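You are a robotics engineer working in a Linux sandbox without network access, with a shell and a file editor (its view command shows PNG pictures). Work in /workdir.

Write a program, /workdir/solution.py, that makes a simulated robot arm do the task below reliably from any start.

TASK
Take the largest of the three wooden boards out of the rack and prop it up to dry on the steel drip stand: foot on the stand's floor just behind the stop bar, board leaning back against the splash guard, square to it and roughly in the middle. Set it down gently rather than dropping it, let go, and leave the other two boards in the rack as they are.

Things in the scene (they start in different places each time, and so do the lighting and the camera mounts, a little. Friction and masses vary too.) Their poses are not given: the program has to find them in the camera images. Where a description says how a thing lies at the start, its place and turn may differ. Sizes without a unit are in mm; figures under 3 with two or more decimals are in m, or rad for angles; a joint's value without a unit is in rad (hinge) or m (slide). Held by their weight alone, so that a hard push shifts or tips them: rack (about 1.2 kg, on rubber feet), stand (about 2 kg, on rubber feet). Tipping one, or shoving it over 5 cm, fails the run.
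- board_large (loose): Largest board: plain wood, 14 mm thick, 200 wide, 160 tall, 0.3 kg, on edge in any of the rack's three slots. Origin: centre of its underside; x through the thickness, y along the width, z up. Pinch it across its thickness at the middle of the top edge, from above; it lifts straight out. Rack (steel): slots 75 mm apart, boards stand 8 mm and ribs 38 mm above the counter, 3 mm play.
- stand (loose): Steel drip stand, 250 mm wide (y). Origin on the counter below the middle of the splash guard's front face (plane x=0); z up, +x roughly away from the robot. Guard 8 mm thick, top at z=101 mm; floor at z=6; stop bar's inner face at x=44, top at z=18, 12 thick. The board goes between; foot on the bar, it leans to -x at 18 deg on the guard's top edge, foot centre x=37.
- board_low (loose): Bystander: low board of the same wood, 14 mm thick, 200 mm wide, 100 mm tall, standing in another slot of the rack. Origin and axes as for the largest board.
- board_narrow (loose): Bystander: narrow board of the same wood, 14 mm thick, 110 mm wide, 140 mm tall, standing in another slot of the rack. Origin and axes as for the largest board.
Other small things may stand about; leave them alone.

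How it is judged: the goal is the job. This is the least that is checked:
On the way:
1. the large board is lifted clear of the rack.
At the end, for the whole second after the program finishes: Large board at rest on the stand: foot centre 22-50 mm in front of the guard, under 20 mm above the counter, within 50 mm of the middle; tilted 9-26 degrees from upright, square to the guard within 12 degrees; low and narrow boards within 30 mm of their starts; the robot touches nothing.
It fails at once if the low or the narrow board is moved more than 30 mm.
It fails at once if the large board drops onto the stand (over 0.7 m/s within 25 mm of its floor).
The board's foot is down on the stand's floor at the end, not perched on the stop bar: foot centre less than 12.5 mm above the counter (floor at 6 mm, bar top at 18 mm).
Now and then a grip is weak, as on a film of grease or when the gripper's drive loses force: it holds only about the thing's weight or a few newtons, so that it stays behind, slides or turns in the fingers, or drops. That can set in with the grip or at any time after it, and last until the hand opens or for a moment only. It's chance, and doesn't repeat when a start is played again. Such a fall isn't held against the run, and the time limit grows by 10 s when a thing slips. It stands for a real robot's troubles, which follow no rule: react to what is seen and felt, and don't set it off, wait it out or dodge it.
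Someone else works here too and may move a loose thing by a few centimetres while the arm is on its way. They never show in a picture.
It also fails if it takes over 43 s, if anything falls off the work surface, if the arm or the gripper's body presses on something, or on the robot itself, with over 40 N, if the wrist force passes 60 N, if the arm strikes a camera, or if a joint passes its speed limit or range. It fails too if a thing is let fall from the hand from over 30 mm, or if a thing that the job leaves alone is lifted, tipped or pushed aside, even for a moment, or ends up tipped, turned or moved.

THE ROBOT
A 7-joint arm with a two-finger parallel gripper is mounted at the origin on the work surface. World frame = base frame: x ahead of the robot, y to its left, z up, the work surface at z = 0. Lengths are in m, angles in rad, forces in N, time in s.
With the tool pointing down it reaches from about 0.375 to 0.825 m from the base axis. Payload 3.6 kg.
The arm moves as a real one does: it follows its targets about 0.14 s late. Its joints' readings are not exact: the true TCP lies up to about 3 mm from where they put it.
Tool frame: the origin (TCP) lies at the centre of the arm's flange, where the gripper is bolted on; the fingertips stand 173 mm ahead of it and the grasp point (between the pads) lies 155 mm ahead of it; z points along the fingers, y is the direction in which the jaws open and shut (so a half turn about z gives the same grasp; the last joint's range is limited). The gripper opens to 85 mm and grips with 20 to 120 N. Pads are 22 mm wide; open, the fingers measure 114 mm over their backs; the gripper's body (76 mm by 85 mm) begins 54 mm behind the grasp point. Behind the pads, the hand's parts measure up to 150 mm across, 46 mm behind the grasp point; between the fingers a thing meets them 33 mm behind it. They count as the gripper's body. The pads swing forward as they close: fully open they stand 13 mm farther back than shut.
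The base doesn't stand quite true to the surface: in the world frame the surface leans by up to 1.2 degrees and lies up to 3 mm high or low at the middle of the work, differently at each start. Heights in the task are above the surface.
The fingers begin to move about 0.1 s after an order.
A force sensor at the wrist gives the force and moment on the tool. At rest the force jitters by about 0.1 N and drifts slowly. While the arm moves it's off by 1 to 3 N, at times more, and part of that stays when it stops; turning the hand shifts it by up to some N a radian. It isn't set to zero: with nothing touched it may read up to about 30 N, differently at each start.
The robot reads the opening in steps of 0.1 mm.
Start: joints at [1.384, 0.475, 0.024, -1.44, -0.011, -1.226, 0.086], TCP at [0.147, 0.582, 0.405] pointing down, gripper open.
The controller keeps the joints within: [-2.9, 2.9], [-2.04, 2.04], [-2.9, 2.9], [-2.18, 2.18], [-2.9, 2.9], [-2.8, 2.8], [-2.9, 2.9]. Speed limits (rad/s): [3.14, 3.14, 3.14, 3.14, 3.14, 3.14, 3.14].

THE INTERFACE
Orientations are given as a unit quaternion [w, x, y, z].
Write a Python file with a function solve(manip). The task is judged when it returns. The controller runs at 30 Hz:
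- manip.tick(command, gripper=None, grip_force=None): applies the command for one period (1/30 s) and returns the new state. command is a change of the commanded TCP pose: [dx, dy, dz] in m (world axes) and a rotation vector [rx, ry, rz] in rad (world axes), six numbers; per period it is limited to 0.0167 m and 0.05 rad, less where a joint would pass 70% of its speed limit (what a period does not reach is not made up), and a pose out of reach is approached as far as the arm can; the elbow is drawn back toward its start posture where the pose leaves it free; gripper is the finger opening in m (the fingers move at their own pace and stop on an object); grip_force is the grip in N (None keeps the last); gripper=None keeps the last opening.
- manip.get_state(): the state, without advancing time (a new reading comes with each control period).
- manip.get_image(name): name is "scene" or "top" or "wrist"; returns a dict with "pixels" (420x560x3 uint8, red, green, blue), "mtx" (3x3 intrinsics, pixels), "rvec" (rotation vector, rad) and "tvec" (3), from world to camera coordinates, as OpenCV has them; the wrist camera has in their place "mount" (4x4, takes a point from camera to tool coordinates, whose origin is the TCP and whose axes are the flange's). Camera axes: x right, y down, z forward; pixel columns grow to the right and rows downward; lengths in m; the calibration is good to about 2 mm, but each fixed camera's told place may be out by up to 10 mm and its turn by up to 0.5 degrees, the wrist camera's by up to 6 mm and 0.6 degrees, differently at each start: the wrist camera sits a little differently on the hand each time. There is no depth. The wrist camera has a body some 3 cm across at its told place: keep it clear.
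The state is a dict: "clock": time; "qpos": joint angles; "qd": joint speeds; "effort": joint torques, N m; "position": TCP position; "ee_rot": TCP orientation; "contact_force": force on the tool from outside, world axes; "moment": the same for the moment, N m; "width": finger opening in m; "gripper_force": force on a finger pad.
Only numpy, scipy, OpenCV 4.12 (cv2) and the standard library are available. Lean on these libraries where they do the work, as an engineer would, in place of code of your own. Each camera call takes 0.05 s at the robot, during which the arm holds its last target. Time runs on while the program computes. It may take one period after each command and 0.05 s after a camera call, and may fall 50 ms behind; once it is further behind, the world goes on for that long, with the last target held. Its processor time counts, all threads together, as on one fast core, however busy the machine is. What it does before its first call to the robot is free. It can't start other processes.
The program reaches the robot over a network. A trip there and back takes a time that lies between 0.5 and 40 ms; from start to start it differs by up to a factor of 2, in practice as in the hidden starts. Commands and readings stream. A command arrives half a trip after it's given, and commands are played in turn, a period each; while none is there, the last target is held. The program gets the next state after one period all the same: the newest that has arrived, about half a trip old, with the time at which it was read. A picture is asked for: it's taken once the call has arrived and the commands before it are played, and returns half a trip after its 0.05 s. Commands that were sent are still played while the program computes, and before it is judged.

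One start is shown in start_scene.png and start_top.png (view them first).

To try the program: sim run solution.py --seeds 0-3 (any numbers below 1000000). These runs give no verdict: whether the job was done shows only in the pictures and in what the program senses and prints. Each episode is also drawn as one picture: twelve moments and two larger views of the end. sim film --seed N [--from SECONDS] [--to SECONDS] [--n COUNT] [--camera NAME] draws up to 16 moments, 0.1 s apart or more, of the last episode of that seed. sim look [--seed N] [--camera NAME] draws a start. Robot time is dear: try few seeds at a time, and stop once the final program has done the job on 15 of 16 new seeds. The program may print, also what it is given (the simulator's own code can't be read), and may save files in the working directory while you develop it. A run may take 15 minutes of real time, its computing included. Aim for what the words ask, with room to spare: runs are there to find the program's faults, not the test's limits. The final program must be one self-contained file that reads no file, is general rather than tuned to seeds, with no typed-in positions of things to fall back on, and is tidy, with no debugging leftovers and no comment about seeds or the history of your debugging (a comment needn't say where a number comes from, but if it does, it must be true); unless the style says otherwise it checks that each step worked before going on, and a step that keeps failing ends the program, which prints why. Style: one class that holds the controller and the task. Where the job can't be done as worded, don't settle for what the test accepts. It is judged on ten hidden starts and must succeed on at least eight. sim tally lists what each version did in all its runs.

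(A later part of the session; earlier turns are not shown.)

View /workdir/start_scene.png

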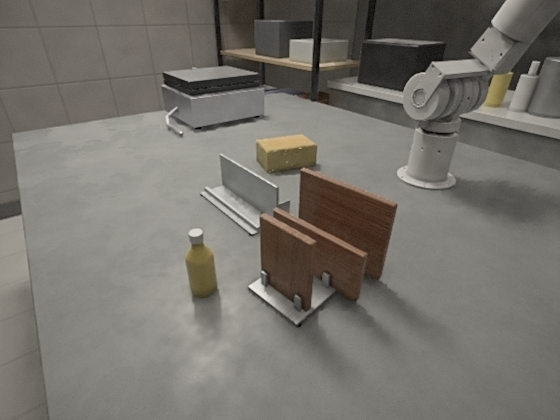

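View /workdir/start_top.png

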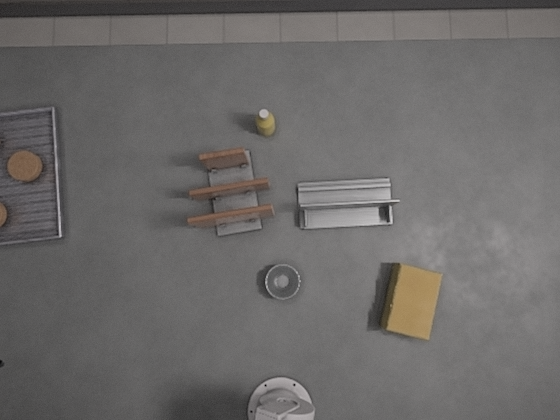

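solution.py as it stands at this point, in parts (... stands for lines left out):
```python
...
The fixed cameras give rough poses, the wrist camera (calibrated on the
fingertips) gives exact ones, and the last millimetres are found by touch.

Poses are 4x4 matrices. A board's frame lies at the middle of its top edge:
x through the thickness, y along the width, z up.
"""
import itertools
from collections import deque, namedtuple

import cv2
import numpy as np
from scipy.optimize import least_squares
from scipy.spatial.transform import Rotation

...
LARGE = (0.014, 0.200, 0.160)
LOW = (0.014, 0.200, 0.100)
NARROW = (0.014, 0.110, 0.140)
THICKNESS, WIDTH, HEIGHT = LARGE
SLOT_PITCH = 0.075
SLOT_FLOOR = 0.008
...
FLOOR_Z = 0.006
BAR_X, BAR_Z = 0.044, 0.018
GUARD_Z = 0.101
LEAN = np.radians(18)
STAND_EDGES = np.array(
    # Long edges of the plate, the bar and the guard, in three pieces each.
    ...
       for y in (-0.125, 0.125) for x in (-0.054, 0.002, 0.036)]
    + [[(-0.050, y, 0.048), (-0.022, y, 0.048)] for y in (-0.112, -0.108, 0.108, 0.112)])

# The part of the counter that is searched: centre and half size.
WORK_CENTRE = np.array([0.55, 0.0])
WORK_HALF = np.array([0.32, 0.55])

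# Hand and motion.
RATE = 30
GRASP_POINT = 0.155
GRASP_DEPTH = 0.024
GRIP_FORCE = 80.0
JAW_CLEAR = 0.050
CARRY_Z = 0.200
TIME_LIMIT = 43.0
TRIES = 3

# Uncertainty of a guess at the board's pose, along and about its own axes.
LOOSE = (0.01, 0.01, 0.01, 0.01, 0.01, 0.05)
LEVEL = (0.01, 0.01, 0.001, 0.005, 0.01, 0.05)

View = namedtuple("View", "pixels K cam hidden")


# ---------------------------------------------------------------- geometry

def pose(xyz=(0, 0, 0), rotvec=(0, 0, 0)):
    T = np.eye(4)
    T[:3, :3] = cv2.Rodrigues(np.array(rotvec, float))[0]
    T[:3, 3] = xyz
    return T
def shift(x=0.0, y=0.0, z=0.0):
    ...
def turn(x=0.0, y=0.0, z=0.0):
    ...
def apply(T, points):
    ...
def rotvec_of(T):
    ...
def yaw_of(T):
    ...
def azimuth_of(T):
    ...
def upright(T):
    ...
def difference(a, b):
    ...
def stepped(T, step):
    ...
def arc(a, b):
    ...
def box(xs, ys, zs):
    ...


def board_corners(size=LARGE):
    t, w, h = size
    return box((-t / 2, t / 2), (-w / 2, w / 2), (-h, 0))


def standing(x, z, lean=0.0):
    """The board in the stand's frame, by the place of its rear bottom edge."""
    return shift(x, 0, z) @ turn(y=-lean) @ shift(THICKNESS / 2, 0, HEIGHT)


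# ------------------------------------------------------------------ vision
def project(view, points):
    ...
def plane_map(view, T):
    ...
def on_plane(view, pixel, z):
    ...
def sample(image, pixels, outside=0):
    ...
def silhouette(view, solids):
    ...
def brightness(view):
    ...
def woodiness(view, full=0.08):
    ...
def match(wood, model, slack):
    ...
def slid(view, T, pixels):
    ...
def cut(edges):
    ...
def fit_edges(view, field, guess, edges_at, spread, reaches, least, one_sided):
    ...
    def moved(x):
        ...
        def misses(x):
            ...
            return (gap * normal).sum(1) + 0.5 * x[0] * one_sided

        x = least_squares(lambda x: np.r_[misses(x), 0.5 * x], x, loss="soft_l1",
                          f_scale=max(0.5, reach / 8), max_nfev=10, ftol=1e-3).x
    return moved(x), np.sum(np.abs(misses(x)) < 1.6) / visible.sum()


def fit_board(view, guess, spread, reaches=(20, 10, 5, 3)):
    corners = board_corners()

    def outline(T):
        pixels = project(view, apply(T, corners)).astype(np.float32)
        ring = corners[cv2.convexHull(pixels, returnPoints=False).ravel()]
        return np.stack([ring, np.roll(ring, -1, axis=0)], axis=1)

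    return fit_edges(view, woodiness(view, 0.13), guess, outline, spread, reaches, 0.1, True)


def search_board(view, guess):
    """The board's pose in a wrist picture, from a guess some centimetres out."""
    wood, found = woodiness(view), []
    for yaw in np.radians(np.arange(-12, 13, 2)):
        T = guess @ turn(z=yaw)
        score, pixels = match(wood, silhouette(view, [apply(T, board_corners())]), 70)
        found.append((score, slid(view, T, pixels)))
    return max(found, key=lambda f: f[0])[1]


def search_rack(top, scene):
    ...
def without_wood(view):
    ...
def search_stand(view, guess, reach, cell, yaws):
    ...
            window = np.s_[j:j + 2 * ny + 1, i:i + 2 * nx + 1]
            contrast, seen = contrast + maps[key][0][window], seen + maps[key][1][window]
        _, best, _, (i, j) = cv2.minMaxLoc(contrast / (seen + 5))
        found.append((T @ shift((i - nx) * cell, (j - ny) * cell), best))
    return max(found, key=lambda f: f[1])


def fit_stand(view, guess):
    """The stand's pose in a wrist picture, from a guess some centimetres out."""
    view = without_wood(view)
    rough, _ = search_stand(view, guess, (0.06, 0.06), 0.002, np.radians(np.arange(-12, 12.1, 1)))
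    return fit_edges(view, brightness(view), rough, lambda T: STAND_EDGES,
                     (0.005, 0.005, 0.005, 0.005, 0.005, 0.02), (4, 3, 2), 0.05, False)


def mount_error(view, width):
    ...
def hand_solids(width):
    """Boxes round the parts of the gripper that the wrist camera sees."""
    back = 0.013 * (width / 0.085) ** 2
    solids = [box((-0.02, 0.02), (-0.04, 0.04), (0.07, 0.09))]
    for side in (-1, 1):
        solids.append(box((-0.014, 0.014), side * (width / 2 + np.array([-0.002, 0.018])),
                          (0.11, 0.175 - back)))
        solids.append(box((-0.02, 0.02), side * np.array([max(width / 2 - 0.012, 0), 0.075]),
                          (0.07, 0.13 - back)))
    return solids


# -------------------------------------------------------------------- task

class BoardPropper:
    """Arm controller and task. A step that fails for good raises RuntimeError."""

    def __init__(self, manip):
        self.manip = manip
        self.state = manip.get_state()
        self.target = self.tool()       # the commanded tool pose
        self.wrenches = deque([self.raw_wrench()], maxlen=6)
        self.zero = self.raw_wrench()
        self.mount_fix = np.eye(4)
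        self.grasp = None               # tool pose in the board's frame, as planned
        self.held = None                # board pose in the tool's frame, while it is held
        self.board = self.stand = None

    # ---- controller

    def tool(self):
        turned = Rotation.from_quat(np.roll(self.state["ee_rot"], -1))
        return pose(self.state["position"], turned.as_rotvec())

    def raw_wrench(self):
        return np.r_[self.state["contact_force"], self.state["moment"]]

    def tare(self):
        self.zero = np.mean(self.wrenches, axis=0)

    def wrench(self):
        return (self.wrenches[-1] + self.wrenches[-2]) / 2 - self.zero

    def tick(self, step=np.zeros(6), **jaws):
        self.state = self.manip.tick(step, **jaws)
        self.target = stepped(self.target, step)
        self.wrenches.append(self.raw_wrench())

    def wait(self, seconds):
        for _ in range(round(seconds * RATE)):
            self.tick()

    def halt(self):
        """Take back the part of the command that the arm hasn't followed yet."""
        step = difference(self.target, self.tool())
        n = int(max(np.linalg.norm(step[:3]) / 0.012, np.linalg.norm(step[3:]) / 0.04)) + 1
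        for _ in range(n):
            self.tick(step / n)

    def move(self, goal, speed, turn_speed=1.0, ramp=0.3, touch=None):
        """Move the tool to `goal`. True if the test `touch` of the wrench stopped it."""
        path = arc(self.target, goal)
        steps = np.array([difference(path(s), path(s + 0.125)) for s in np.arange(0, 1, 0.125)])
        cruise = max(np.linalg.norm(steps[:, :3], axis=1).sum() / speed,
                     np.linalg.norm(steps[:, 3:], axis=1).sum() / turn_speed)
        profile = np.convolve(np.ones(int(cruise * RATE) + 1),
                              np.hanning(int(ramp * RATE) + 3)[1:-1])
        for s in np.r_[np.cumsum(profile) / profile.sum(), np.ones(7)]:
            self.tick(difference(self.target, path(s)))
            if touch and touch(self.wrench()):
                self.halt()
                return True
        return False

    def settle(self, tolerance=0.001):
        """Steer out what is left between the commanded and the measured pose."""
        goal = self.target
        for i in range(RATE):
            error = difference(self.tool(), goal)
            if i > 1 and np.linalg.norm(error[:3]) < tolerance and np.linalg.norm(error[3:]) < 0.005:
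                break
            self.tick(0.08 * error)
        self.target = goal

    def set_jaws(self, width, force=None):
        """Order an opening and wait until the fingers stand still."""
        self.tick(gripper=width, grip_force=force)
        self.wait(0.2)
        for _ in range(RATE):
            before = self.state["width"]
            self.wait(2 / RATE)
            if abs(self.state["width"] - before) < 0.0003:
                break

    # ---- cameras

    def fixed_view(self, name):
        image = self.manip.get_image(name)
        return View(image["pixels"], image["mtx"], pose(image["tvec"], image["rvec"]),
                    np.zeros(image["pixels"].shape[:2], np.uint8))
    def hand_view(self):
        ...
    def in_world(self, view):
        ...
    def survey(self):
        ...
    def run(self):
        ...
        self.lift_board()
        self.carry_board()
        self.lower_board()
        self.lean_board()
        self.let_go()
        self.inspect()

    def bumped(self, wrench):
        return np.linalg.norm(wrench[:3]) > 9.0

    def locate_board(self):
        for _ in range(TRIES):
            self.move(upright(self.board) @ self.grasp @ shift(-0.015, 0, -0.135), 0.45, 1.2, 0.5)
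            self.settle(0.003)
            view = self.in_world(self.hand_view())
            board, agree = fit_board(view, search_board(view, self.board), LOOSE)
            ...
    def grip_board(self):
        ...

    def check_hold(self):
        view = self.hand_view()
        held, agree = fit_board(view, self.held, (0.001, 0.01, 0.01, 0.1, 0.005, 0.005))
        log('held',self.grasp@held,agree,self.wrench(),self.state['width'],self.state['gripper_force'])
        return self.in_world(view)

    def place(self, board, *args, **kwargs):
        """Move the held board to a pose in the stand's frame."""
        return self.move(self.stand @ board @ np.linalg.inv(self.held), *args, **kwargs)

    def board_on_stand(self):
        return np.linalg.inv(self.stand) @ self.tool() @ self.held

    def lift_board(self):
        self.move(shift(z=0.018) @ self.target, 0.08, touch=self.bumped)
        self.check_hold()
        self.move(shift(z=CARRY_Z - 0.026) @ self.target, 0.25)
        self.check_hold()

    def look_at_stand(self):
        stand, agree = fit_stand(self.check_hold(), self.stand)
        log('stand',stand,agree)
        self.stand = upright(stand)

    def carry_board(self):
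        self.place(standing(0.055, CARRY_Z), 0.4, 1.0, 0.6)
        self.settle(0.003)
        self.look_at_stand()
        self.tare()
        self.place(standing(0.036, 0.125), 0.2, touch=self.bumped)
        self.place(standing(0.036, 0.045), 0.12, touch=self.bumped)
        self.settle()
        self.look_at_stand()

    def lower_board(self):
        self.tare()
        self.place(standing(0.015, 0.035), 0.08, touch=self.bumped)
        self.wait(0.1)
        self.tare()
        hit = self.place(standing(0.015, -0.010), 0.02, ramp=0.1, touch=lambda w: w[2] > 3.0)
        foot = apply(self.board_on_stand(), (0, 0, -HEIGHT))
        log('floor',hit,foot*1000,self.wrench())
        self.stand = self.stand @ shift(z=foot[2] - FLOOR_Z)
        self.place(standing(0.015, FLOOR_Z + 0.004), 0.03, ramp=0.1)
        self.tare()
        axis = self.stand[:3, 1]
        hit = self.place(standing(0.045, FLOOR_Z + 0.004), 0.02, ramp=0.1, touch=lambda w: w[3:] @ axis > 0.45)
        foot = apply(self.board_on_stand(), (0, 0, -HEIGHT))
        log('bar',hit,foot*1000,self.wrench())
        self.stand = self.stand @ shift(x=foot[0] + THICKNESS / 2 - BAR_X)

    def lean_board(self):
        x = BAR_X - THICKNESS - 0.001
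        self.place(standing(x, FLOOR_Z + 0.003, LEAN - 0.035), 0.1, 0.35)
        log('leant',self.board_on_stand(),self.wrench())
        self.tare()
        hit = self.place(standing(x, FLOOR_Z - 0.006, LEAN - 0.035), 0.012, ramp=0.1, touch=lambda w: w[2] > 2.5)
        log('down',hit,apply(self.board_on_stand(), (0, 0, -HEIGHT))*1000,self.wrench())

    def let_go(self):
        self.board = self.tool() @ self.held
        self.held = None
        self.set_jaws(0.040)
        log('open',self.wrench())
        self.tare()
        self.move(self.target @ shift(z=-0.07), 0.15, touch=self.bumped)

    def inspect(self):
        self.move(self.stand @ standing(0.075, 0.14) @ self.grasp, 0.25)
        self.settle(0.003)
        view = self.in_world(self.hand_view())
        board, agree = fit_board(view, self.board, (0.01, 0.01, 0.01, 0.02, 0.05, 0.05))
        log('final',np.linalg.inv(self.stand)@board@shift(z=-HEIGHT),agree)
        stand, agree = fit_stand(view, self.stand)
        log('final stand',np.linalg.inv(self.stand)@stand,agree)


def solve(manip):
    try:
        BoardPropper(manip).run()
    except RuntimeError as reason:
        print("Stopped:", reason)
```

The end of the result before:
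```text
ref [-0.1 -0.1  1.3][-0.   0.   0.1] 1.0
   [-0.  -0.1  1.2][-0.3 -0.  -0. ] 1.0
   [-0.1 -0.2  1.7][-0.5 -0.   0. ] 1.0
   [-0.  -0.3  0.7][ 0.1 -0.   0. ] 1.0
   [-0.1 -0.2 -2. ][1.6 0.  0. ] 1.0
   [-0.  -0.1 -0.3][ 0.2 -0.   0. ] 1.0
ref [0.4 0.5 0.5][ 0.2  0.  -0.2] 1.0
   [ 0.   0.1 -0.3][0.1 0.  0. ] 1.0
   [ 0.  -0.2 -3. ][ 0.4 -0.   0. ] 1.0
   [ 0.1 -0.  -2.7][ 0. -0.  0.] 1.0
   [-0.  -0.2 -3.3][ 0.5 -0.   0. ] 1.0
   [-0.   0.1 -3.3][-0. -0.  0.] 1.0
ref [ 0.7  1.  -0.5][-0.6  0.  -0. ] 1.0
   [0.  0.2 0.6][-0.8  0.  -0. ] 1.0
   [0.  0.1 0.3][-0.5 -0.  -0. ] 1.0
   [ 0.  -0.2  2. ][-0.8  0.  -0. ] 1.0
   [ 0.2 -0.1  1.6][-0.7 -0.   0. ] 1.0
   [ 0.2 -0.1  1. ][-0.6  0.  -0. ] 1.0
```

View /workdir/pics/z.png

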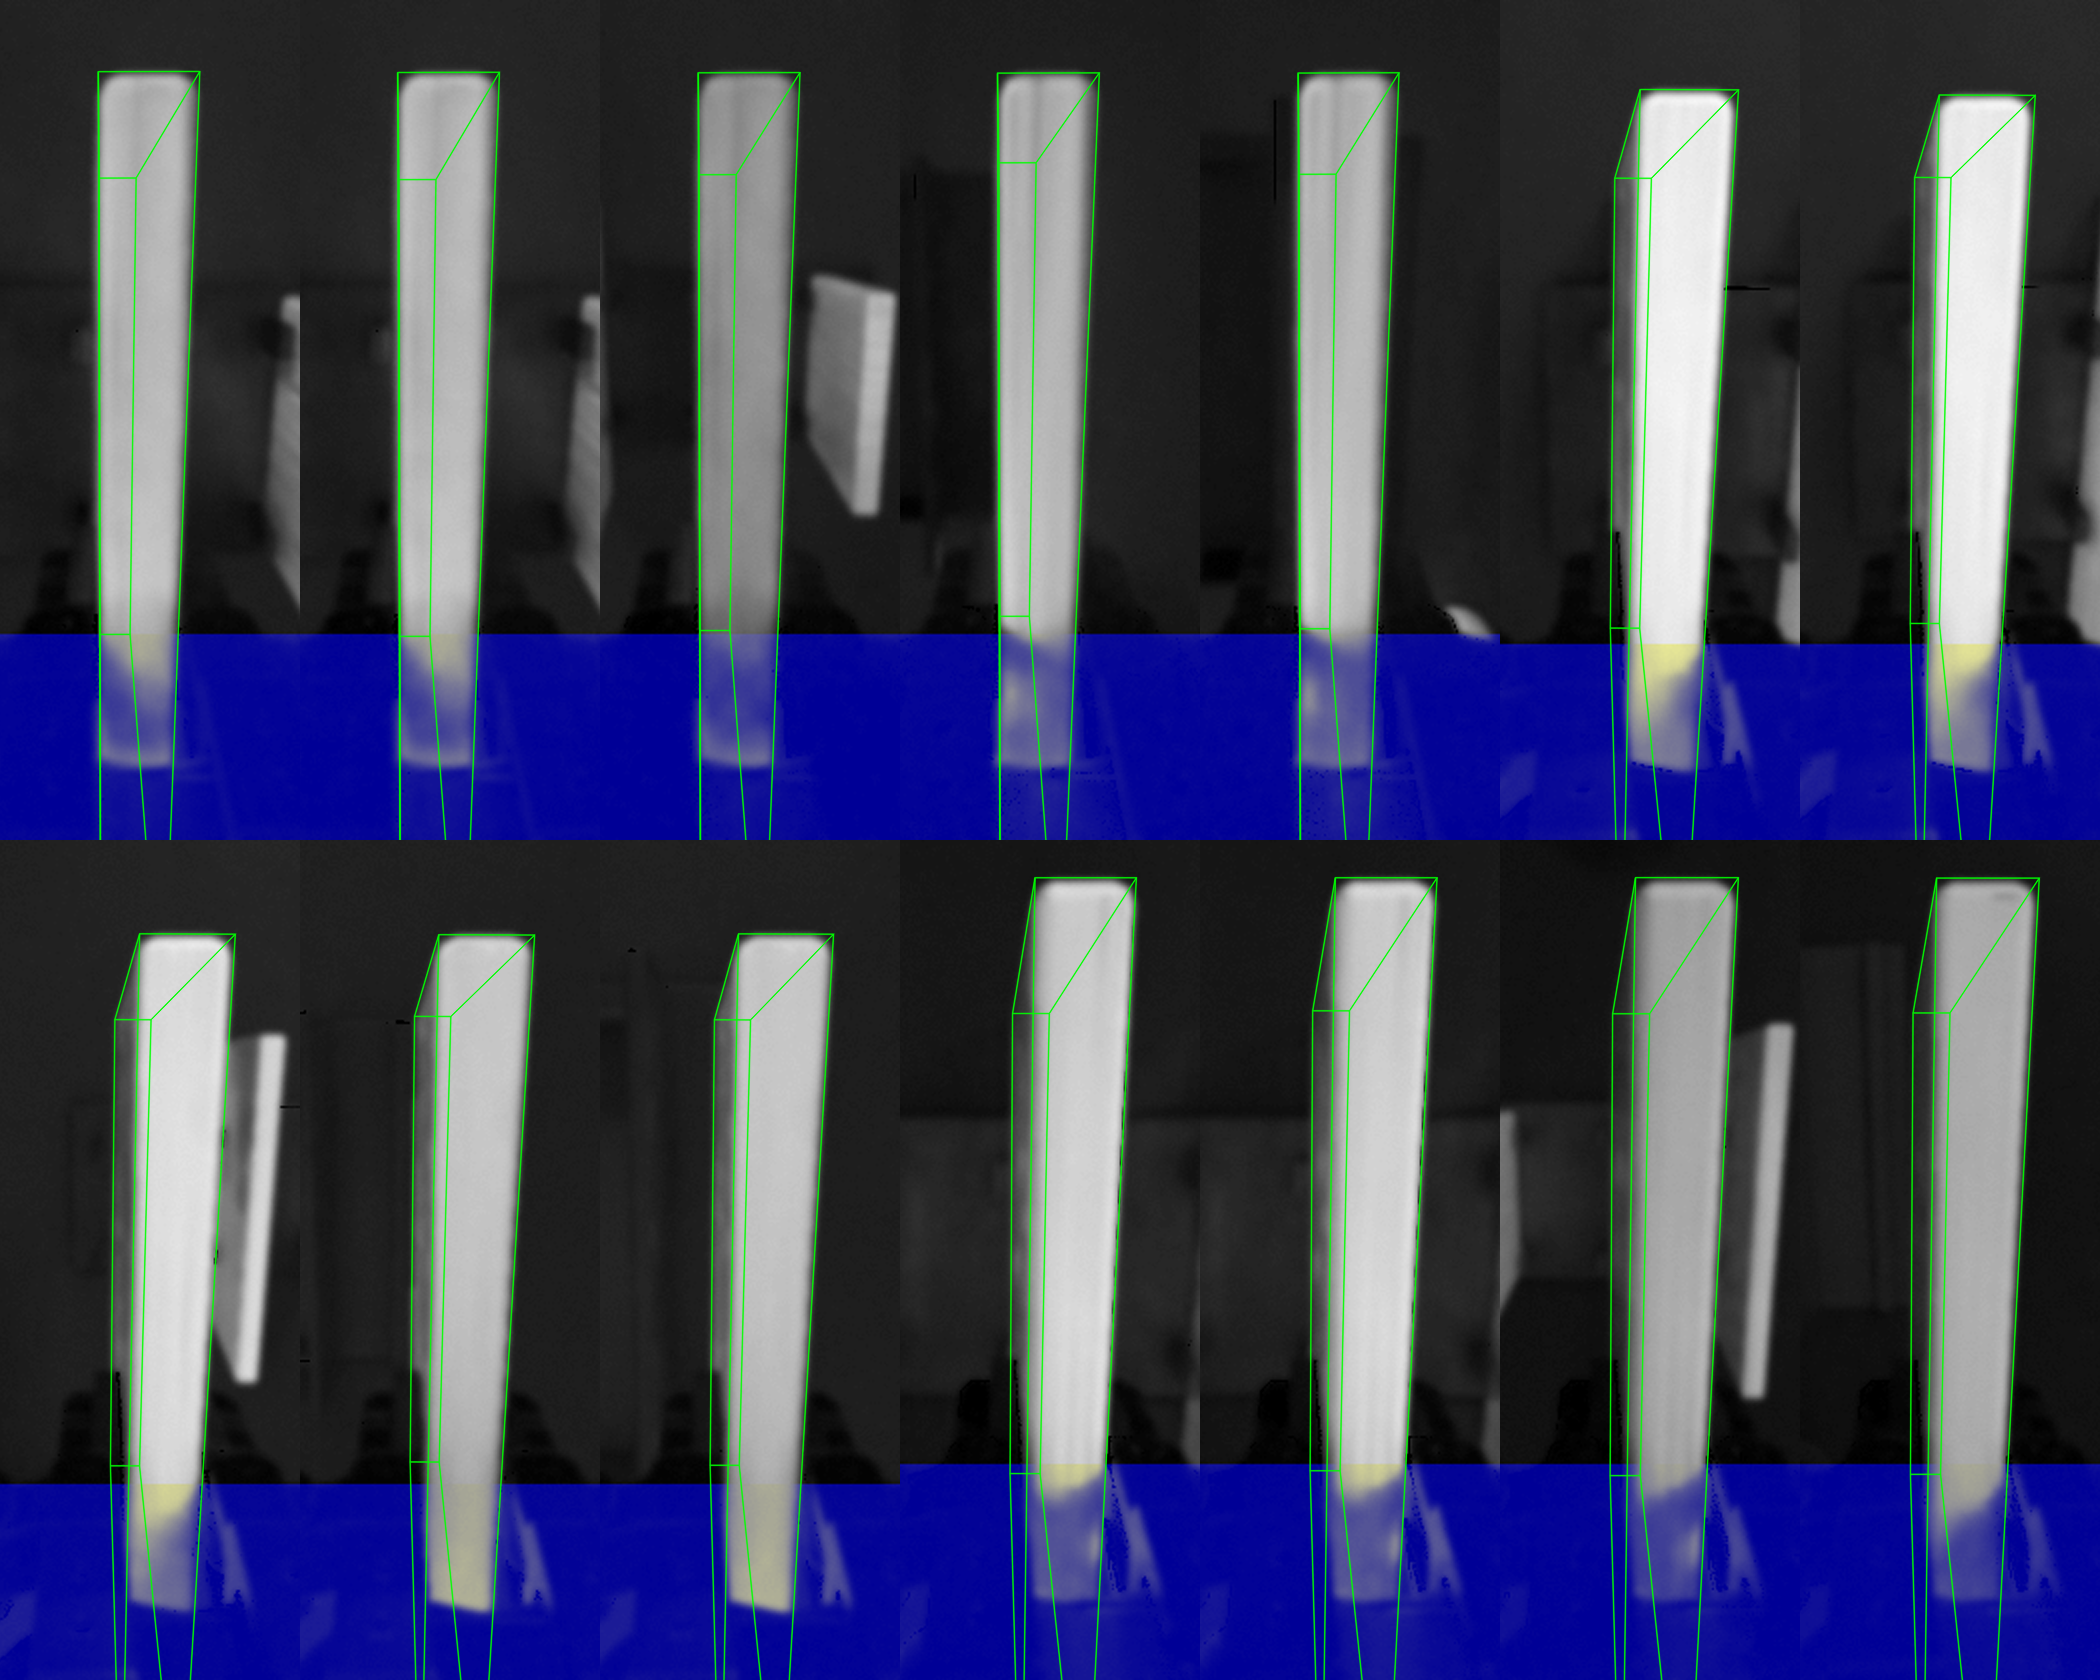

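```bash
cd /workdir; python3 - <<'E'
s=open('part1.py').read()
a=s.index("def fit_board");b=s.index("def search_board")
s=s[:a]+'''def fit_outline(view, field, guess, corners, spread):
    def outline(T):
        pixels = project(view, apply(T, corners)).astype(np.float32)
        ring = corners[cv2.convexHull(pixels, returnPoints=False).ravel()]
        return np.stack([ring, np.roll(ring, -1, axis=0)], axis=1)

    return fit_edges(view, field, guess, outline, spread, (20, 10, 5, 3), 0.08, True)


def fit_board(view, guess, spread):
    """Fit the large board's whole outline, seen at an angle."""
    return fit_outline(view, woodiness(view, 0.13), guess, board_corners(), spread)


def fit_top_face(view, guess, spread):
    """Fit the large board seen edge-on, where its sides show no colour."""
    red, _, blue = cv2.split(view.pixels.astype(np.float32))
    face = box((-THICKNESS / 2, THICKNESS / 2), (-WIDTH / 2, WIDTH / 2), [-0.001])
    return fit_outline(view, (red - blue) / 60, guess, face, spread)


'''+s[b:]
s=s.replace('''def fit_stand(view, guess):''','''def fit_stand(view, guess, height_spread):''')
s=s.replace("rough, _ = search_stand(view, guess, (0.06, 0.06), 0.002, np.radians(np.arange(-12, 12.1, 1)))","rough, _ = search_stand(view, guess, (0.06, 0.06), 0.002, np.radians(np.arange(-14, 15)))")
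s=s.replace("(0.005, 0.005, 0.005, 0.005, 0.005, 0.02), (4, 3, 2)","(0.005, 0.005, height_spread, 0.005, 0.005, 0.02), (4, 3, 2)")
a=s.index("# Hand and motion.");b=s.index("View = ")
s=s[:a]+'''# Hand and motion.
RATE = 30
GRASP_POINT = 0.155         # ahead of the TCP
GRASP_DEPTH = 0.024         # of the grasp point below the board's top edge
GRIP_FORCE = 80.0
JAWS_APART = 0.050          # clears the board and its neighbours in the rack
ELBOW_LIMIT = 2.13

# Places of the held board's rear bottom edge on its way into the stand.
CARRY_Z = 0.200             # clears the other boards, also after a slip
LOOK_X, LOOK_Z = 0.055, 0.045
ENTRY_X = (BAR_X - THICKNESS) / 2

TRIES = 3
TIME_LIMIT = 43.0
REDO_TIME = 16.0            # to take the board up from the stand and seat it again

'''+s[b:]
s=s.replace('''def standing(x, z''','''def foot_of(board):
    return apply(board, (0, 0, -HEIGHT))


def lean_of(board):
    """How far the board's top is tipped toward -x of the frame it is given in."""
    return np.arctan2(-board[0, 2], board[2, 2])


def standing(x, z''')
open('part1.py','w').write(s)

s=open('part2.py').read()
s=s[:s.index("    # ---- cameras")]
s=s.replace('''        self.held = None                # board pose in the tool's frame, while it is held
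        self.board = self.stand = None
''','''        self.held = None                # board pose in the tool's frame, while it is held
        self.stand = None
        self.board = None               # where the board last stood
        self.places = []                # where to look for it
        self.deadline = TIME_LIMIT
''')
s=s.replace('''        self.wrenches.append(self.raw_wrench())
''','''        self.wrenches.append(self.raw_wrench())
        if self.held is not None and self.state["width"] < THICKNESS / 2:
            self.lose_board()
''')
s=s.replace('''    def tick(self, step''','''    def bumped(self, wrench):
        return np.linalg.norm(wrench[:3]) > 9.0

    def tick(self, step''')
s+='''    def place(self, board, *args, **kwargs):
        """Move the held board to a pose in the stand's frame."""
        return self.move(self.stand @ board @ np.linalg.inv(self.held), *args, **kwargs)

    def held_on_stand(self):
        """The held board's measured pose in the stand's frame."""
        return np.linalg.inv(self.stand) @ self.tool() @ self.held

    # ---- cameras

    def fixed_view(self, name):
        image = self.manip.get_image(name)
        return View(image["pixels"], image["mtx"], pose(image["tvec"], image["rvec"]),
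                    np.zeros(image["pixels"].shape[:2], np.uint8))

    def hand_view(self):
        """A wrist picture in the tool's frame."""
        image = self.manip.get_image("wrist")
        self.tick()
        view = View(image["pixels"], image["mtx"],
                    np.linalg.inv(image["mount"]) @ self.mount_fix, None)
        return view._replace(hidden=silhouette(view, hand_solids(self.state["width"])))

    def in_world(self, view):
        return view._replace(cam=view.cam @ np.linalg.inv(self.tool()))

    def survey(self):
        """Calibrate the wrist camera, find board and stand roughly and plan the grasp."""
        for _ in range(TRIES):
            error, score = mount_error(self.hand_view(), self.state["width"])
            if score > 0.35:
                self.mount_fix = shift(*error)
                break
        else:
            raise RuntimeError("the fingertips can't be made out in the wrist picture")
        for _ in range(TRIES):
            top = self.fixed_view("top")
            self.board, board_score = search_rack(top, self.fixed_view("scene"))
            self.stand, stand_score = search_stand(
                without_wood(top), shift(*WORK_CENTRE), WORK_HALF - (0, 0.1), 0.003,
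                np.radians(np.arange(-39, 40, 3)))
            log('survey',error*1000,score,self.board,board_score,self.stand,stand_score)
            if board_score > 0.5 and stand_score > 0.3:
                break
        else:
            raise RuntimeError("the fixed cameras don't find the rack or the stand")
        self.places = [self.board]

        # Of the two equal grasps, take the far one only if the last joint needs it.
        # Leaning the board over costs that joint some 12 degrees more at the stand.
        def wrist_turn(yaw):
            return max(abs(yaw + yaw_of(self.board) - azimuth_of(self.board)),
                       abs(yaw + yaw_of(self.stand) - azimuth_of(self.stand)) + np.radians(12))

        yaw = np.pi / 2
        if wrist_turn(yaw) > max(np.radians(150), wrist_turn(-yaw)):
            yaw = -yaw
        self.grasp = shift(z=GRASP_POINT - GRASP_DEPTH) @ turn(z=yaw) @ turn(x=np.pi)

    def is_at_stand(self, board):
        x, y, _ = foot_of(np.linalg.inv(self.stand) @ board)
        return -0.01 < x < 0.09 and abs(y) < 0.08

    def look_for_board(self, guess):
        """Look from above for the board near a guess: its pose, or None."""
        if self.is_at_stand(guess):
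            self.move(self.stand @ standing(0.075, 0.14) @ self.grasp, 0.3)
            self.settle(0.003)
            view = self.in_world(self.hand_view())
            board, agree = fit_board(view, search_board(view, guess),
                                     (0.01, 0.01, 0.01, 0.02, 0.1, 0.05))
            log('on stand',np.linalg.inv(self.stand)@board@shift(z=-HEIGHT),agree)
        else:
            # The offset puts the camera in the board's plane, with both ends in view.
            self.move(guess @ self.grasp @ shift(-0.015, 0.011, -0.135), 0.45, 1.2, 0.5)
            self.settle(0.003)
            view = self.in_world(self.hand_view())
            board, agree = fit_top_face(view, search_board(view, guess),
                                        (0.01, 0.01, 0.01, 0.01, 0, 0.05))
            board = upright(board)
            log('board',board,agree)
        return board if agree > 0.7 and abs(board[2, 3] - guess[2, 3]) < 0.025 else None

    def find_board(self):
        for guess in self.places:
            board = self.look_for_board(guess)
            if board is not None:
                self.board, self.places = board, [board]
                return
        if not self.is_at_stand(self.board):
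            board, score = search_rack(self.fixed_view("top"), self.fixed_view("scene"))
            if score > 0.6:
                self.places = [board]
        raise RuntimeError("the large board isn't seen standing where it can be pinched")

    def check_hold(self):
        """Measure how the board sits in the fingers now. Returns the picture."""
        view = self.hand_view()
        palm = silhouette(view, [box((-0.03, 0.03), (-0.04, 0.04), (0.07, 0.10))])
        held, agree = fit_top_face(view._replace(hidden=palm), self.held,
                                   (0.0005, 0.005, 0.015, 0.04, 0, 0.003))
        change = np.linalg.inv(self.held) @ held
        log('held',self.grasp@held,agree,self.wrench(),self.state['width'],self.state['gripper_force'])
        slide, tip = change[1:3, 3], rotvec_of(change)[0]
        if agree > 0.7 and (np.linalg.norm(slide) > 0.005 or abs(tip) > 0.06):
            print(f"The board has slipped {1000 * np.linalg.norm(slide):.0f} mm in the fingers.")
            self.held = self.held @ shift(0, *slide) @ turn(x=tip if abs(tip) > 0.04 else 0)
            self.deadline = TIME_LIMIT + 10
        return self.in_world(view)

    def look_at_stand(self, height_spread):
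        stand, agree = fit_stand(self.check_hold(), self.stand, height_spread)
        log('stand',stand,agree)
        if agree < 0.7:
            raise RuntimeError("the wrist camera doesn't find the stand")
        self.stand = upright(stand)

    # ---- task

    def run(self):
        self.survey()
        failures = Counter()
        while True:
            try:
                if self.held is None:
                    self.find_board()
                    if self.is_propped():
                        print("The board is propped up on the stand.")
                        return
                    if self.is_at_stand(self.board):
                        if self.state["clock"] + REDO_TIME > self.deadline:
                            break
                    self.grip_board()
                    self.lift_board()
                self.bring_to_stand()
                self.seat_foot()
                self.lean_board()
                self.let_go()
            except RuntimeError as setback:
                reason = str(setback)
                failures[reason] += 1
                if failures[reason] >= TRIES or self.state["clock"] > self.deadline:
                    raise
                print("Trying again:", reason)
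        raise RuntimeError("the board sits badly on the stand and no time is left to reseat it")

    def is_propped(self):
        board = np.linalg.inv(self.stand) @ self.board
        x, y, z = foot_of(board)
        return (0.028 < x < 0.047 and abs(y) < 0.035 and z < BAR_Z - 0.001
                and abs(lean_of(board) - LEAN) < np.radians(6)
                and abs(yaw_of(board)) < np.radians(7))

    def grip_board(self):
        self.tick(gripper=JAWS_APART)
        for _ in range(TRIES):
            # A last look with the fingertips just above the board, in case it was moved.
            self.move(self.board @ self.grasp @ shift(z=-0.060), 0.25)
            self.settle()
            view = self.in_world(self.hand_view())
            board, agree = fit_top_face(view, search_board(view, self.board),
                                        (0.01, 0.01, 0, 0, 0, 0.05))
            log('board low',board,agree)
            if agree < 0.7:
                raise RuntimeError("the board isn't under the fingers")
            moved = np.linalg.norm(board[:3, 3] - self.board[:3, 3])
            self.board, self.places = board, [board]
            if moved < 0.006:
                break
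        else:
            raise RuntimeError("the board doesn't stay in one place")
        self.tare()
        if self.move(self.board @ self.grasp, 0.07, touch=self.bumped):
            self.withdraw()
            raise RuntimeError("the fingers hit something on the way down")
        self.settle()
        self.tare()
        self.set_jaws(0.0, 20.0)
        if abs(self.state["width"] - THICKNESS) > 0.004:
            self.withdraw()
            raise RuntimeError("the fingers didn't close on the board")
        self.tick(grip_force=GRIP_FORCE)
        self.wait(0.2)
        log('closed',self.wrench(),self.state['width'],self.state['gripper_force'])
        self.held = np.linalg.inv(self.tool()) @ self.board
        self.held = np.linalg.inv(self.grasp)

    def lift_board(self):
        """Lift a little, and go on only if the board has come along."""
        start, held = self.target, self.held
        stuck = self.move(shift(z=0.016) @ start, 0.05, touch=lambda w: w[2] < -12.0)
        self.check_hold()
        if stuck or self.held is not held:
            slid = (self.grasp @ self.held)[2, 3]
            self.move(shift(z=max(-slid, 0)) @ start, 0.04, touch=lambda w: w[2] > 4.0)
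            self.withdraw()
            raise RuntimeError("the board didn't come along with the hand")
        if not self.is_at_stand(self.board):
            self.move(shift(z=CARRY_Z - SLOT_FLOOR) @ start, 0.22, ramp=0.6)
            self.check_hold()

    def bring_to_stand(self):
        """Hold the board upright over the stop bar, and find the stand from there."""
        board = self.held_on_stand()
        x, _, z = foot_of(board)
        if z > GUARD_Z:
            self.place(standing(LOOK_X, CARRY_Z), 0.4, 1.0, 0.6)
            self.settle(0.003)
            self.look_at_stand(0.005)
        else:
            self.move(shift(z=max(LOOK_Z - z, 0)) @ self.target, 0.08)
        self.tare()
        self.place(standing(LOOK_X, max(foot_of(self.held_on_stand())[2] - 0.07, LOOK_Z)), 0.15) if False else None
        if self.place(standing(LOOK_X, LOOK_Z), 0.12, 0.5, 0.5, touch=self.bumped):
            self.move(shift(z=CARRY_Z - foot_of(self.held_on_stand())[2]) @ self.target, 0.15)
            raise RuntimeError("the board hit something above the stand")
        self.settle()
        self.look_at_stand(0)

    def seat_foot(self):
        """Lower the foot between guard and bar, then feel for the floor and for the bar."""
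        self.tare()
        if self.place(standing(ENTRY_X, BAR_Z + 0.012), 0.08, touch=self.bumped):
            raise RuntimeError("the board hit the stand on its way in")
        self.settle(0.0015)
        self.tare()
        felt = self.place(standing(ENTRY_X, FLOOR_Z - 0.012), 0.018, ramp=0.1,
                          touch=lambda w: w[2] > 3.0)
        self.check_hold()
        high = foot_of(self.held_on_stand())[2] - FLOOR_Z
        log('floor',felt,foot_of(self.held_on_stand())*1000,self.wrench())
        if not felt or high > 0.009:
            raise RuntimeError("the stand's floor isn't felt where it should be")
        self.stand = self.stand @ shift(z=high)

        along = self.stand[:3, 1]
        self.place(standing(ENTRY_X + 0.004, FLOOR_Z + 0.004), 0.03, ramp=0.1)
        felt = self.place(standing(BAR_X - THICKNESS + 0.010, FLOOR_Z + 0.004), 0.018, ramp=0.1,
                          touch=lambda w: w[3:] @ along > 0.8)
        beyond = foot_of(self.held_on_stand())[0] + THICKNESS / 2 - BAR_X
        log('bar',felt,foot_of(self.held_on_stand())*1000,self.wrench())
        if not felt or beyond < -0.008:
            raise RuntimeError("the stop bar isn't felt where it should be")
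        self.stand = self.stand @ shift(x=beyond - 0.001)

    def lean_board(self):
        """Tip the board back to just short of the guard and stand its foot on the floor."""
        x = BAR_X - THICKNESS - 0.0005
        self.place(standing(x, FLOOR_Z + 0.003, LEAN - np.radians(1.5)), 0.1, 0.3,
                   touch=lambda w: self.bumped(w) or abs(self.state["qpos"][3]) > ELBOW_LIMIT)
        log('leant',self.held_on_stand()@shift(z=-HEIGHT),self.wrench())
        if lean_of(self.held_on_stand()) < np.radians(10):
            raise RuntimeError("the board can't be leant back")
        self.wait(0.1)
        felt = self.move(shift(z=-0.012) @ self.target, 0.012, ramp=0.1, touch=lambda w: w[2] > 3.0)
        log('down',felt,foot_of(self.held_on_stand())*1000,self.wrench())
        if not felt:
            raise RuntimeError("the leaning board's foot doesn't reach the floor")

    def let_go(self):
        self.board = self.tool() @ self.held
        self.places = [self.board]
        self.withdraw()

    def withdraw(self):
        """Open the hand and draw it off the board."""
        self.held = None
        self.set_jaws(JAWS_APART)
        log('open',self.wrench())
        self.move(self.target @ shift(z=-0.065), 0.15)

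    def lose_board(self):
        """The fingers have closed on nothing: note where the board may have come down."""
        fallen, self.held = self.tool() @ self.held, None
        self.deadline = TIME_LIMIT + 10
        self.halt()
        if self.is_at_stand(fallen):
            self.board = self.stand @ standing(BAR_X - THICKNESS, FLOOR_Z, LEAN)
        self.places = [self.board]
        self.move(shift(z=max(0.45 - self.target[2, 3], 0)) @ self.target, 0.2)
        self.set_jaws(JAWS_APART)
        raise RuntimeError("the board has dropped from the fingers")


def solve(manip):
    try:
        BoardPropper(manip).run()
    except RuntimeError as reason:
        print("Stopped:", reason)
'''
s=s.replace("        self.place(standing(LOOK_X, max(foot_of(self.held_on_stand())[2] - 0.07, LOOK_Z)), 0.15) if False else None\n","")
s=s.replace("        self.held = np.linalg.inv(self.tool()) @ self.board\n","")
open('part2.py','w').write(s)
E
sed -i 's/import deque, namedtuple/import Counter, deque, namedtuple/' part1.py
cat part1.py part2.py > dev.py; cp dev.py solution.py; cat rec.py >> dev.py; sim run dev.py --seeds 1-6
```

```text
seed 1: ran (37.5 s, 0.6 s of it while the program computed)
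  peaks (forces smoothed over 0.04 s; joint_speed as a share of its limit): {'wrist_N': 13.11, 'joint_speed': 0.29}
  printed:
    0.1 survey [-3.38 -3.81  0.56] 0.88755655 [ 516.3 -331.7  168. ][ 0.   0.  13.8] 0.9125 [549.8 225.3   0. ][ 0.  0. -3.] 0.5453
    4.5 board [ 519.6 -343.1  167.7][ 0.   0.  14.2] 1
    5.7 board low [ 520.5 -343.   167.7][ 0.   0.  14.2] 1
    7.9 closed [-0.44 -0.04  6.22 -0.    0.2  -0.01] 0.0131 78.6
    8.9 held [-0.2  0.4 -1.9][-0.8  0.   0.1] 1 [-0.48  0.18 -2.87  0.    0.01  0.  ] 0.0131 77.81
    10.7 held [-0.1  0.3 -0.5][-1.5  0.   0.1] 1 [-0.04  0.23 -2.59  0.    0.01 -0.  ] 0.0131 77.83
    13.2 held [-0.3  0.5 -3.7][-0.  0.  0.] 1 [-0.55 -0.78 -2.54 -0.01  0.02 -0.04] 0.0131 77.83
    13.2 stand [556.2 216.5  -4. ][-0.3  1.5 -2.6] 0.9494
    15.5 held [-0.2  0.6 -3.9][-0.4  0.   0.1] 1 [-0.16  0.09 -0.13  0.01 -0.   -0.  ] 0.0131 77.83
    15.5 stand [556.6 217.4  -4. ][ 0.1  1.3 -2.8] 0.8986
    18.3 held [-0.2  0.  -3.3][0.7 0.  0.1] 1 [-1.56  0.62 13.97 -0.44  0.67 -0.06] 0.0131 79.88
    18.3 floor True [22.94  0.28  7.46] [-1.56  0.62 13.97 -0.44  0.67 -0.06]
    20.0 bar True [40.69  0.28  9.  ] [-4.4   0.01  0.92  0.04  1.32 -0.  ]
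    20.6 leant [38.1  1.2  6.2][-0.1 -3.3  0. ] [-5.29  0.58 10.67 -0.27  1.68 -0.02]
    Trying again: the board can't be leant back
    22.9 held [-0.2  0.3 -2.3][-0.5  0.   0.1] 1 [ 0.54 -0.11 -0.07 -0.01 -0.06  0.  ] 0.0131 78.27
    22.9 stand [556.2 219.2  -2.5][ 0.   1.4 -2.4] 0.9429
    26.0 held [-0.2  0.3 -3. ][-0.1  0.   0.1] 1 [-1.71  0.88 13.94 -0.43  0.68 -0.04] 0.0131 80.3
    26.0 floor True [23.09 -0.4   6.  ] [-1.71  0.88 13.94 -0.43  0.68 -0.04]
    27.7 bar True [41.11 -0.47  9.34] [-3.67  0.15  0.6   0.02  1.13 -0.12]
    28.4 leant [38.3 -0.2  6.5][-0.2 -5.  -0.3] [-5.02 -0.46  9.45 -0.28  1.63 -0.08]
    Trying again: the board can't be leant back
    30.7 held [-0.2  0.6 -2.9][-0.9  0.   0. ] 1 [ 0.39  0.5  -0.04  0.04 -0.08 -0.  ] 0.0131 78.43
    30.7 stand [556.3 219.6  -2.5][-0.1  1.2 -2.6] 0.9275
    33.8 held [-0.1  0.4 -1.5][-1.3  0.   0.1] 1 [-1.55  0.52 14.02 -0.43  0.65 -0.03] 0.0131 80.58
    33.8 floor True [23.04 -0.77  6.  ] [-1.55  0.52 14.02 -0.43  0.65 -0.03]
    35.5 bar True [40.99 -0.58  9.33] [-3.78 -0.58  0.98  0.02  1.19 -0.  ]
    36.2 leant [38.3 -0.4  6.5][-0.2 -4.9 -0.2] [-5.65 -0.12  9.51 -0.27  1.65 -0.03]
    Stopped: the board can't be leant back
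    rec cb39a qmax [1.39 0.64 0.14 1.58 0.07 1.49 2.33]
seed 2: ran (24.77 s, 0.36 s of it while the program computed)
  peaks (forces smoothed over 0.04 s; joint_speed as a share of its limit): {'wrist_N': 13.39, 'joint_speed': 0.37}; upsets: ['stand was moved 19 mm at 13.2 s']
  printed:
    0.1 survey [-5.81  1.    1.81] 0.7092233 [380.1 323.  168. ][0.  0.  4.7] 0.9296 [ 441.8 -334.4    0. ][  0.   0. -15.] 0.5299
    2.4 board [376.4 313.3 168.7][0. 0. 6.] 1
    3.8 board low [375.4 314.3 168.7][0.  0.  5.9] 1
    6.0 closed [-0.9   1.18  4.56  0.17  0.18 -0.01] 0.0131 78.26
    7.0 held [ 0.4 -0.1 -2.6][ 1.3  0.  -0. ] 1 [ 1.56  0.26 -3.3   0.05 -0.41  0.02] 0.0131 78.17
    8.7 held [ 0.5  0.3 -2.7][ 0.6  0.  -0.1] 1 [ 0.17 -0.09 -3.35  0.01  0.01 -0.01] 0.0131 78.28
    11.6 held [ 0.3  0.  -2.7][ 1.3  0.  -0.1] 1 [ 0.35  0.36 -2.99  0.16 -0.06 -0.  ] 0.0131 78.23
    11.6 stand [ 445.5 -338.5   -3.4][ -0.2  -0.3 -14.5] 0.9524
    13.9 held [ 0.3  0.  -2.5][ 0.9  0.  -0.1] 1 [ 0.13  0.1  -0.37 -0.01  0.01  0.  ] 0.0131 78.26
    13.9 stand [ 459.3 -349.3   -3.4][  0.    0.  -14.9] 0.9643
    16.9 held [ 0.4  0.1 -2.6][ 1.1  0.  -0.1] 1 [-1.34  2.09 14.52  0.67  0.45 -0.  ] 0.0131 80.57
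    16.9 floor True [22.64 -0.54  0.9 ] [-1.34  2.09 14.52  0.67  0.45 -0.  ]
    18.4 bar True [36.19 -0.24  9.47] [-3.13  1.37  1.02  0.34  1.02 -0.11]
    19.9 leant [37.2  0.2 10.8][ -0.  -16.5   0.1] [-0.06  0.28  0.26  0.11  0.32  0.02]
    20.7 down True [37.68 -0.9   7.88] [-1.1   1.31 10.25  0.26 -0.08  0.07]
    21.2 open [0.02 0.03 3.8  0.05 0.12 0.02]
    23.4 on stand [39.7  0.6  8.5][  0.5 -18.5  -0.5] 0.9487
    The board is propped up on the stand.
    rec 4e01c qmax [1.38 0.61 0.2  1.87 0.19 1.45 2.08]
seed 3: ran (35.96 s, 0.57 s of it while the program computed)
  peaks (forces smoothed over 0.04 s; joint_speed as a share of its limit): {'wrist_N': 10.26, 'joint_speed': 0.43}; upsets: ['stand was moved 25 mm at 1.5 s']
  printed:
    0.1 survey [-0.19  0.19 -2.  ] 0.7984291 [ 397.1 -219.   168. ][ 0.   0.  22.8] 0.9005 [434.1 248.5   0. ][  0.   0. -12.] 0.6049
    4.0 board [ 395.3 -214.1  159.2][ 0.   0.  21.7] 1
    5.2 board low [ 396.7 -212.6  159.2][ 0.   0.  21.7] 1
    7.5 closed [ 0.27  1.1   9.12  0.43 -0.2   0.02] 0.0131 78.11
    8.5 held [ 0.5  1.7 -2.3][-1.7  0.  -0.1] 1 [ 0.46 -0.3  -3.66  0.07 -0.16  0.  ] 0.0131 78.33
    10.2 held [ 0.5  1.1 -1.8][-0.8  0.  -0.1] 1 [-0.05 -0.38 -3.4   0.01 -0.02 -0.01] 0.0131 78.38
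    12.4 held [ 0.8  1.4 -3.1][-0.8  0.  -0.1] 1 [ 0.66 -0.57 -3.6   0.01 -0.02 -0.  ] 0.0131 78.39
    12.4 stand [420.8 277.5  -7.7][ -0.1  -0.2 -11.4] 0.947
    14.8 held [ 0.7  1.6 -3.4][-1.   0.  -0.1] 1 [-0.18  0.09 -0.08 -0.   -0.    0.  ] 0.0131 78.28
    14.8 stand [421.  278.5  -7.7][  0.2  -0.7 -11.8] 0.88
    17.6 held [ 0.7  1.3 -2.4][-0.9  0.  -0.1] 1 [-1.4  -1.35 11.47  0.51  0.14  0.07] 0.0131 80.28
    17.6 floor True [22.96  0.3   7.86] [-1.4  -1.35 11.47  0.51  0.14  0.07]
    19.3 bar True [39.1  -0.42  9.19] [-3.16 -0.27  0.28 -0.    0.93  0.23]
    19.8 leant [37.8 -0.6  7.3][-0.3 -2.5 -0. ] [-2.43 -2.08  9.63  0.31  0.67  0.21]
    Trying again: the board can't be leant back
    22.1 held [ 0.8  1.4 -2.4][-1.3  0.  -0. ] 1 [ 0.13  0.2  -0.23 -0.02 -0.04 -0.01] 0.0131 81.66
    22.1 stand [423.  277.9  -5.8][ -0.1  -0.3 -10.9] 0.8243
    24.9 held [ 0.8  1.4 -2.2][-1.2  0.  -0. ] 1 [-0.84 -1.33  9.17  0.4   0.08  0.05] 0.0131 83.11
    24.9 floor True [22.67  0.49  5.99] [-0.84 -1.33  9.17  0.4   0.08  0.05]
    26.6 bar True [38.21 -1.06  9.32] [-4.34 -0.06  0.38  0.02  1.24 -0.39]
    27.1 leant [38.5 -1.   7.4][-0.4 -4.7 -0.3] [-3.43 -2.39  9.11  0.41  0.78 -0.34]
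    Trying again: the board can't be leant back
    29.4 held [ 0.7  1.4 -2.4][-1.1  0.  -0. ] 1 [-0.    0.19  0.1  -0.01 -0.08 -0.  ] 0.0131 81.89
    29.4 stand [421.6 278.3  -5.8][ -0.   -0.6 -11.4] 0.8684
    32.4 held [ 0.7  1.2 -2.3][-0.7  0.  -0. ] 1 [-1.57 -1.51 11.88  0.48  0.15  0.08] 0.0131 83.73
    32.4 floor True [22.77  0.35  5.89] [-1.57 -1.51 11.88  0.48  0.15  0.08]
    34.1 bar True [39.72 -0.82  9.36] [-3.56 -0.18  0.37  0.04  1.11 -0.02]
    34.6 leant [38.1  0.1  7.6][-0.4 -4.2  0. ] [-1.62 -1.83  8.03  0.23  0.36 -0.04]
    Stopped: the board can't be leant back
    rec cba1d qmax [1.38 0.48 0.22 1.97 0.07 1.37 2.43]
seed 4: stopped at 26.13 s: joint 7 passed its speed limit (26.13 s, 0.52 s of it while the program computed)
  peaks (forces smoothed over 0.04 s; joint_speed as a share of its limit): {'wrist_N': 17.22, 'joint_speed': 1.17}
  printed:
    0.1 survey [0.44 0.37 5.75] 0.68136233 [522.6 353.  168. ][ 0.   0.  -3.4] 0.9148 [ 476.5 -143.9    0. ][  0.   0. -12.] 0.6319
    2.9 board [527.  353.4 166.4][ 0.   0.  -3.3] 1
    4.4 board low [527.3 356.2 166.4][ 0.   0.  -3.2] 1
    6.6 closed [-0.1  -0.31  4.98 -0.06  0.1  -0.05] 0.0131 78.34
    7.6 held [-0.2  0.8 -1.2][-1.4  0.   0.1] 1 [-0.06  0.01 -3.86 -0.    0.   -0.  ] 0.0131 78.38
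    9.3 held [ 0.   1.  -2.4][-0.9  0.   0. ] 1 [-0.1  -0.04 -3.7  -0.    0.01 -0.  ] 0.0131 78.39
    11.7 held [-2.8 -3.2 12.8][-0.1  0.   0.1] 0.9231 [-0.17  0.46 -3.79  0.02  0.01 -0.01] 0.0131 78.32
    The board has slipped 13 mm in the fingers.
    11.7 stand [ 481.8 -149.6    6.7][ -0.2   1.  -10.3] 0.956
    14.0 held [-2.7 -2.9 13.8][-1.1  0.   0.1] 0.8462 [-0.12 -0.37  0.21 -0.02 -0.    0.  ] 0.0131 78.32
    14.0 stand [ 482.  -153.4    6.7][ -1.1   1.9 -10.2] 0.931
    16.6 held [-0.1  0.6 -0.9][-0.6  0.   0.1] 1 [-2.91  1.54 18.69  0.26  1.   -0.  ] 0.0131 81.11
    The board has slipped 14 mm in the fingers.
    16.6 floor True [22.57  3.57 -1.42] [-2.91  1.54 18.69  0.26  1.   -0.  ]
    18.2 bar True [38.26 -0.08  9.15] [-3.89  1.15  0.97  0.25  1.15 -0.37]
    18.8 leant [38.5 -1.1  6.6][-0.  -5.  -0.1] [-5.1   2.98  9.1   0.47  1.46 -0.37]
    Trying again: the board can't be leant back
    21.1 held [-2.8 -3.  14.3][ 0.1  0.  -0. ] 0.8462 [ 0.08 -0.11  0.05 -0.02 -0.1   0.01] 0.0131 82.08
    The board has slipped 16 mm in the fingers.
    21.1 stand [ 480.5 -151.9   -0.7][  0.2   1.4 -10.7] 0.8197
    23.4 held [ 0.1  1.2 -2. ][ 0.2  0.  -0.1] 1 [-1.95  1.02 16.53  0.29  0.6  -0.03] 0.0131 84.57
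    The board has slipped 17 mm in the fingers.
    23.4 floor True [22.76  4.    4.76] [-1.95  1.02 16.53  0.29  0.6  -0.03]
    25.1 bar True [40.4  -0.18  9.18] [-4.24  0.27  0.94  0.22  1.27  0.21]
    25.8 leant [38.5 -0.8  6.6][-0.1 -5.5  0.3] [-5.27  1.32  9.79  0.29  1.47  0.09]
    Trying again: the board can't be leant back
    rec 71672 qmax [1.39 0.64 0.11 1.85 0.04 1.47 1.65]
seed 5: ran (27.65 s, 0.4 s of it while the program computed)
  peaks (forces smoothed over 0.04 s; joint_speed as a share of its limit): {'wrist_N': 8.8, 'joint_speed': 0.41}
  printed:
    0.1 survey [3.06 1.38 3.5 ] 0.8028801 [ 547.2 -356.6  168. ][  0.    0.  -24.1] 0.8674 [630.1 217.7   0. ][  0.   0. -15.] 0.5578
    4.5 board [ 547.9 -356.9  157.4][  0.    0.  -22.3] 1
    5.8 board low [ 550.2 -355.2  157.4][  0.    0.  -22.3] 1
    8.8 closed [ 0.09 -0.17  0.11 -0.04 -0.01  0.03] 0.0131 78.17
    9.8 held [ 0.5 -0.1 -2.8][-0.1  0.  -0.2] 1 [-0.05  0.02 -3.34  0.01 -0.    0.  ] 0.0131 77.77
    11.5 held [ 0.6 -0.1 -3.7][ 0.6  0.  -0.2] 1 [ 0.08  0.15 -3.6   0.02 -0.02  0.  ] 0.0131 77.78
    14.0 held [ 0.7  0.7 -4. ][-0.9  0.  -0.3] 1 [ 0.   -0.15 -3.24  0.01  0.02 -0.  ] 0.0131 77.93
    14.0 stand [630.2 222.4   0.8][  0.1  -0.  -15.2] 0.9596
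    16.5 held [ 0.7  0.5 -3.6][-0.8  0.  -0.2] 1 [-0.04  0.14  0.02 -0.    0.    0.  ] 0.0131 77.93
    16.5 stand [630.  221.8   0.8][  0.2   0.6 -15.3] 0.8769
    19.4 held [ 0.6  0.2 -3.3][-0.4  0.  -0.2] 1 [-2.01 -0.02 11.43  0.06  0.66 -0.  ] 0.0131 79.49
    19.4 floor True [22.44  0.06  5.62] [-2.01 -0.02 11.43  0.06  0.66 -0.  ]
    21.1 bar True [38.88 -0.54  9.84] [-4.21  0.72  1.64  0.19  1.26 -0.07]
    22.6 leant [36.9  0.1 11. ][ -0.  -16.5   0. ] [-1.08  0.16 -0.02  0.04  0.5  -0.26]
    23.4 down True [37.43  0.75  8.39] [-2.96  0.5   8.63 -0.26  0.51 -0.35]
    23.9 open [-0.9   0.24  3.49 -0.05  0.28 -0.26]
    26.3 on stand [37.4  0.   5.5][  0.4 -17.9  -0.3] 1
    The board is propped up on the stand.
    rec cc23f qmax [1.38 0.75 0.22 1.6  0.19 1.61 1.69]
seed 6: ran (40.49 s, 0.5 s of it while the program computed)
  peaks (forces smoothed over 0.04 s; joint_speed as a share of its limit): {'wrist_N': 37.35, 'joint_speed': 0.4}
  printed:
    0.1 survey [-1.    2.19 -3.  ] 0.7897112 [423.6 194.2 168. ][ 0.  0. 15.] 0.9131 [ 556.6 -223.9    0. ][ 0.  0. -6.] 0.4933
    2.7 board [423.5 195.2 170.9][ 0.   0.  13.8] 1
    4.2 board low [422.5 194.2 170.9][ 0.  0. 14.] 0.8148
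    6.4 closed [0.07 0.31 4.75 0.03 0.02 0.01] 0.0131 78.17
    7.4 held [-4.1 -3.1 17.1][ 0.1  0.  -0. ] 0.9231 [-0.11 -0.06 -3.76  0.01 -0.02 -0.01] 0.0131 78.32
    The board has slipped 17 mm in the fingers.
    8.8 open [-0.14  0.18 -0.12  0.    0.01  0.01]
    Trying again: the board didn't come along with the hand
    10.9 board [423.9 195.4 170.6][ 0.   0.  14.1] 1
    12.1 board low [421.8 193.7 170.6][ 0.   0.  14.2] 0.8889
    14.3 closed [-0.26  1.1   5.13  0.18  0.08  0.03] 0.0131 78.08
    15.2 held [-4.  -3.  17.6][-0.1  0.   0. ] 0.7692 [ 2.4   0.46 -3.52  0.07 -0.66 -0.09] 0.0131 78.24
    The board has slipped 18 mm in the fingers.
    16.7 open [ 0.05  0.03  0.21  0.   -0.    0.  ]
    Trying again: the board didn't come along with the hand
    18.8 board [421.3 194.9 171.6][ 0.   0.  14.3] 0.9667
    19.9 board low [423.5 195.8 171.6][ 0.   0.  14.3] 0.9259
    22.1 closed [-0.06  0.63  5.23  0.08  0.03 -0.06] 0.0131 78.2
    23.1 held [-0.2  1.1 -3.2][-0.1  0.  -0. ] 1 [-0.14 -0.03 -3.43  0.    0.01 -0.  ] 0.0131 77.97
    24.8 held [ -4.7 -10.   39.2][1.1 0.  0.2] 0.7778 [-0.21 -0.04 -3.45  0.01  0.02 -0.01] 0.0131 77.97
    The board has slipped 40 mm in the fingers.
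    27.0 held [  0.  -10.   39.2][0. 0. 0.] 0 [-0.09  0.12 -3.19  0.02  0.09 -0.18] 0.0131 77.94
    27.0 stand [ 556.8 -227.3    1.5][-0.2  1.2 -4.8] 0.9348
    Trying again: the board hit something above the stand
    31.5 held [  0.  -10.   39.2][0. 0. 0.] 0 [-0.13  0.08 -0.35 -0.01 -0.02  0.01] 0.0131 78.16
    31.5 stand [ 554.8 -228.    -0.2][-0.1  1.4 -5.2] 0.9688
    Trying again: the board hit something above the stand
    35.8 held [  0.  -10.   39.2][0. 0. 0.] 0 [ 0.13 -0.09 -0.41  0.01  0.01 -0.  ] 0.0131 78.13
    35.8 stand [ 556.1 -228.6    1.9][-0.2  1.2 -5.2] 0.956
    Stopped: the board hit something above the stand
    rec 32e39 qmax [1.39 0.68 0.14 1.93 0.07 1.42 1.78]
seed 1 drawn, picture: /workdir/pics/film_25_1.png
seed 2 drawn, picture: /workdir/pics/film_25_2.png
seed 3 drawn, picture: /workdir/pics/film_25_3.png
seed 4 drawn, picture: /workdir/pics/film_25_4.png
seed 5 drawn, picture: /workdir/pics/film_25_5.png
seed 6 drawn, picture: /workdir/pics/film_25_6.png
6 run
```

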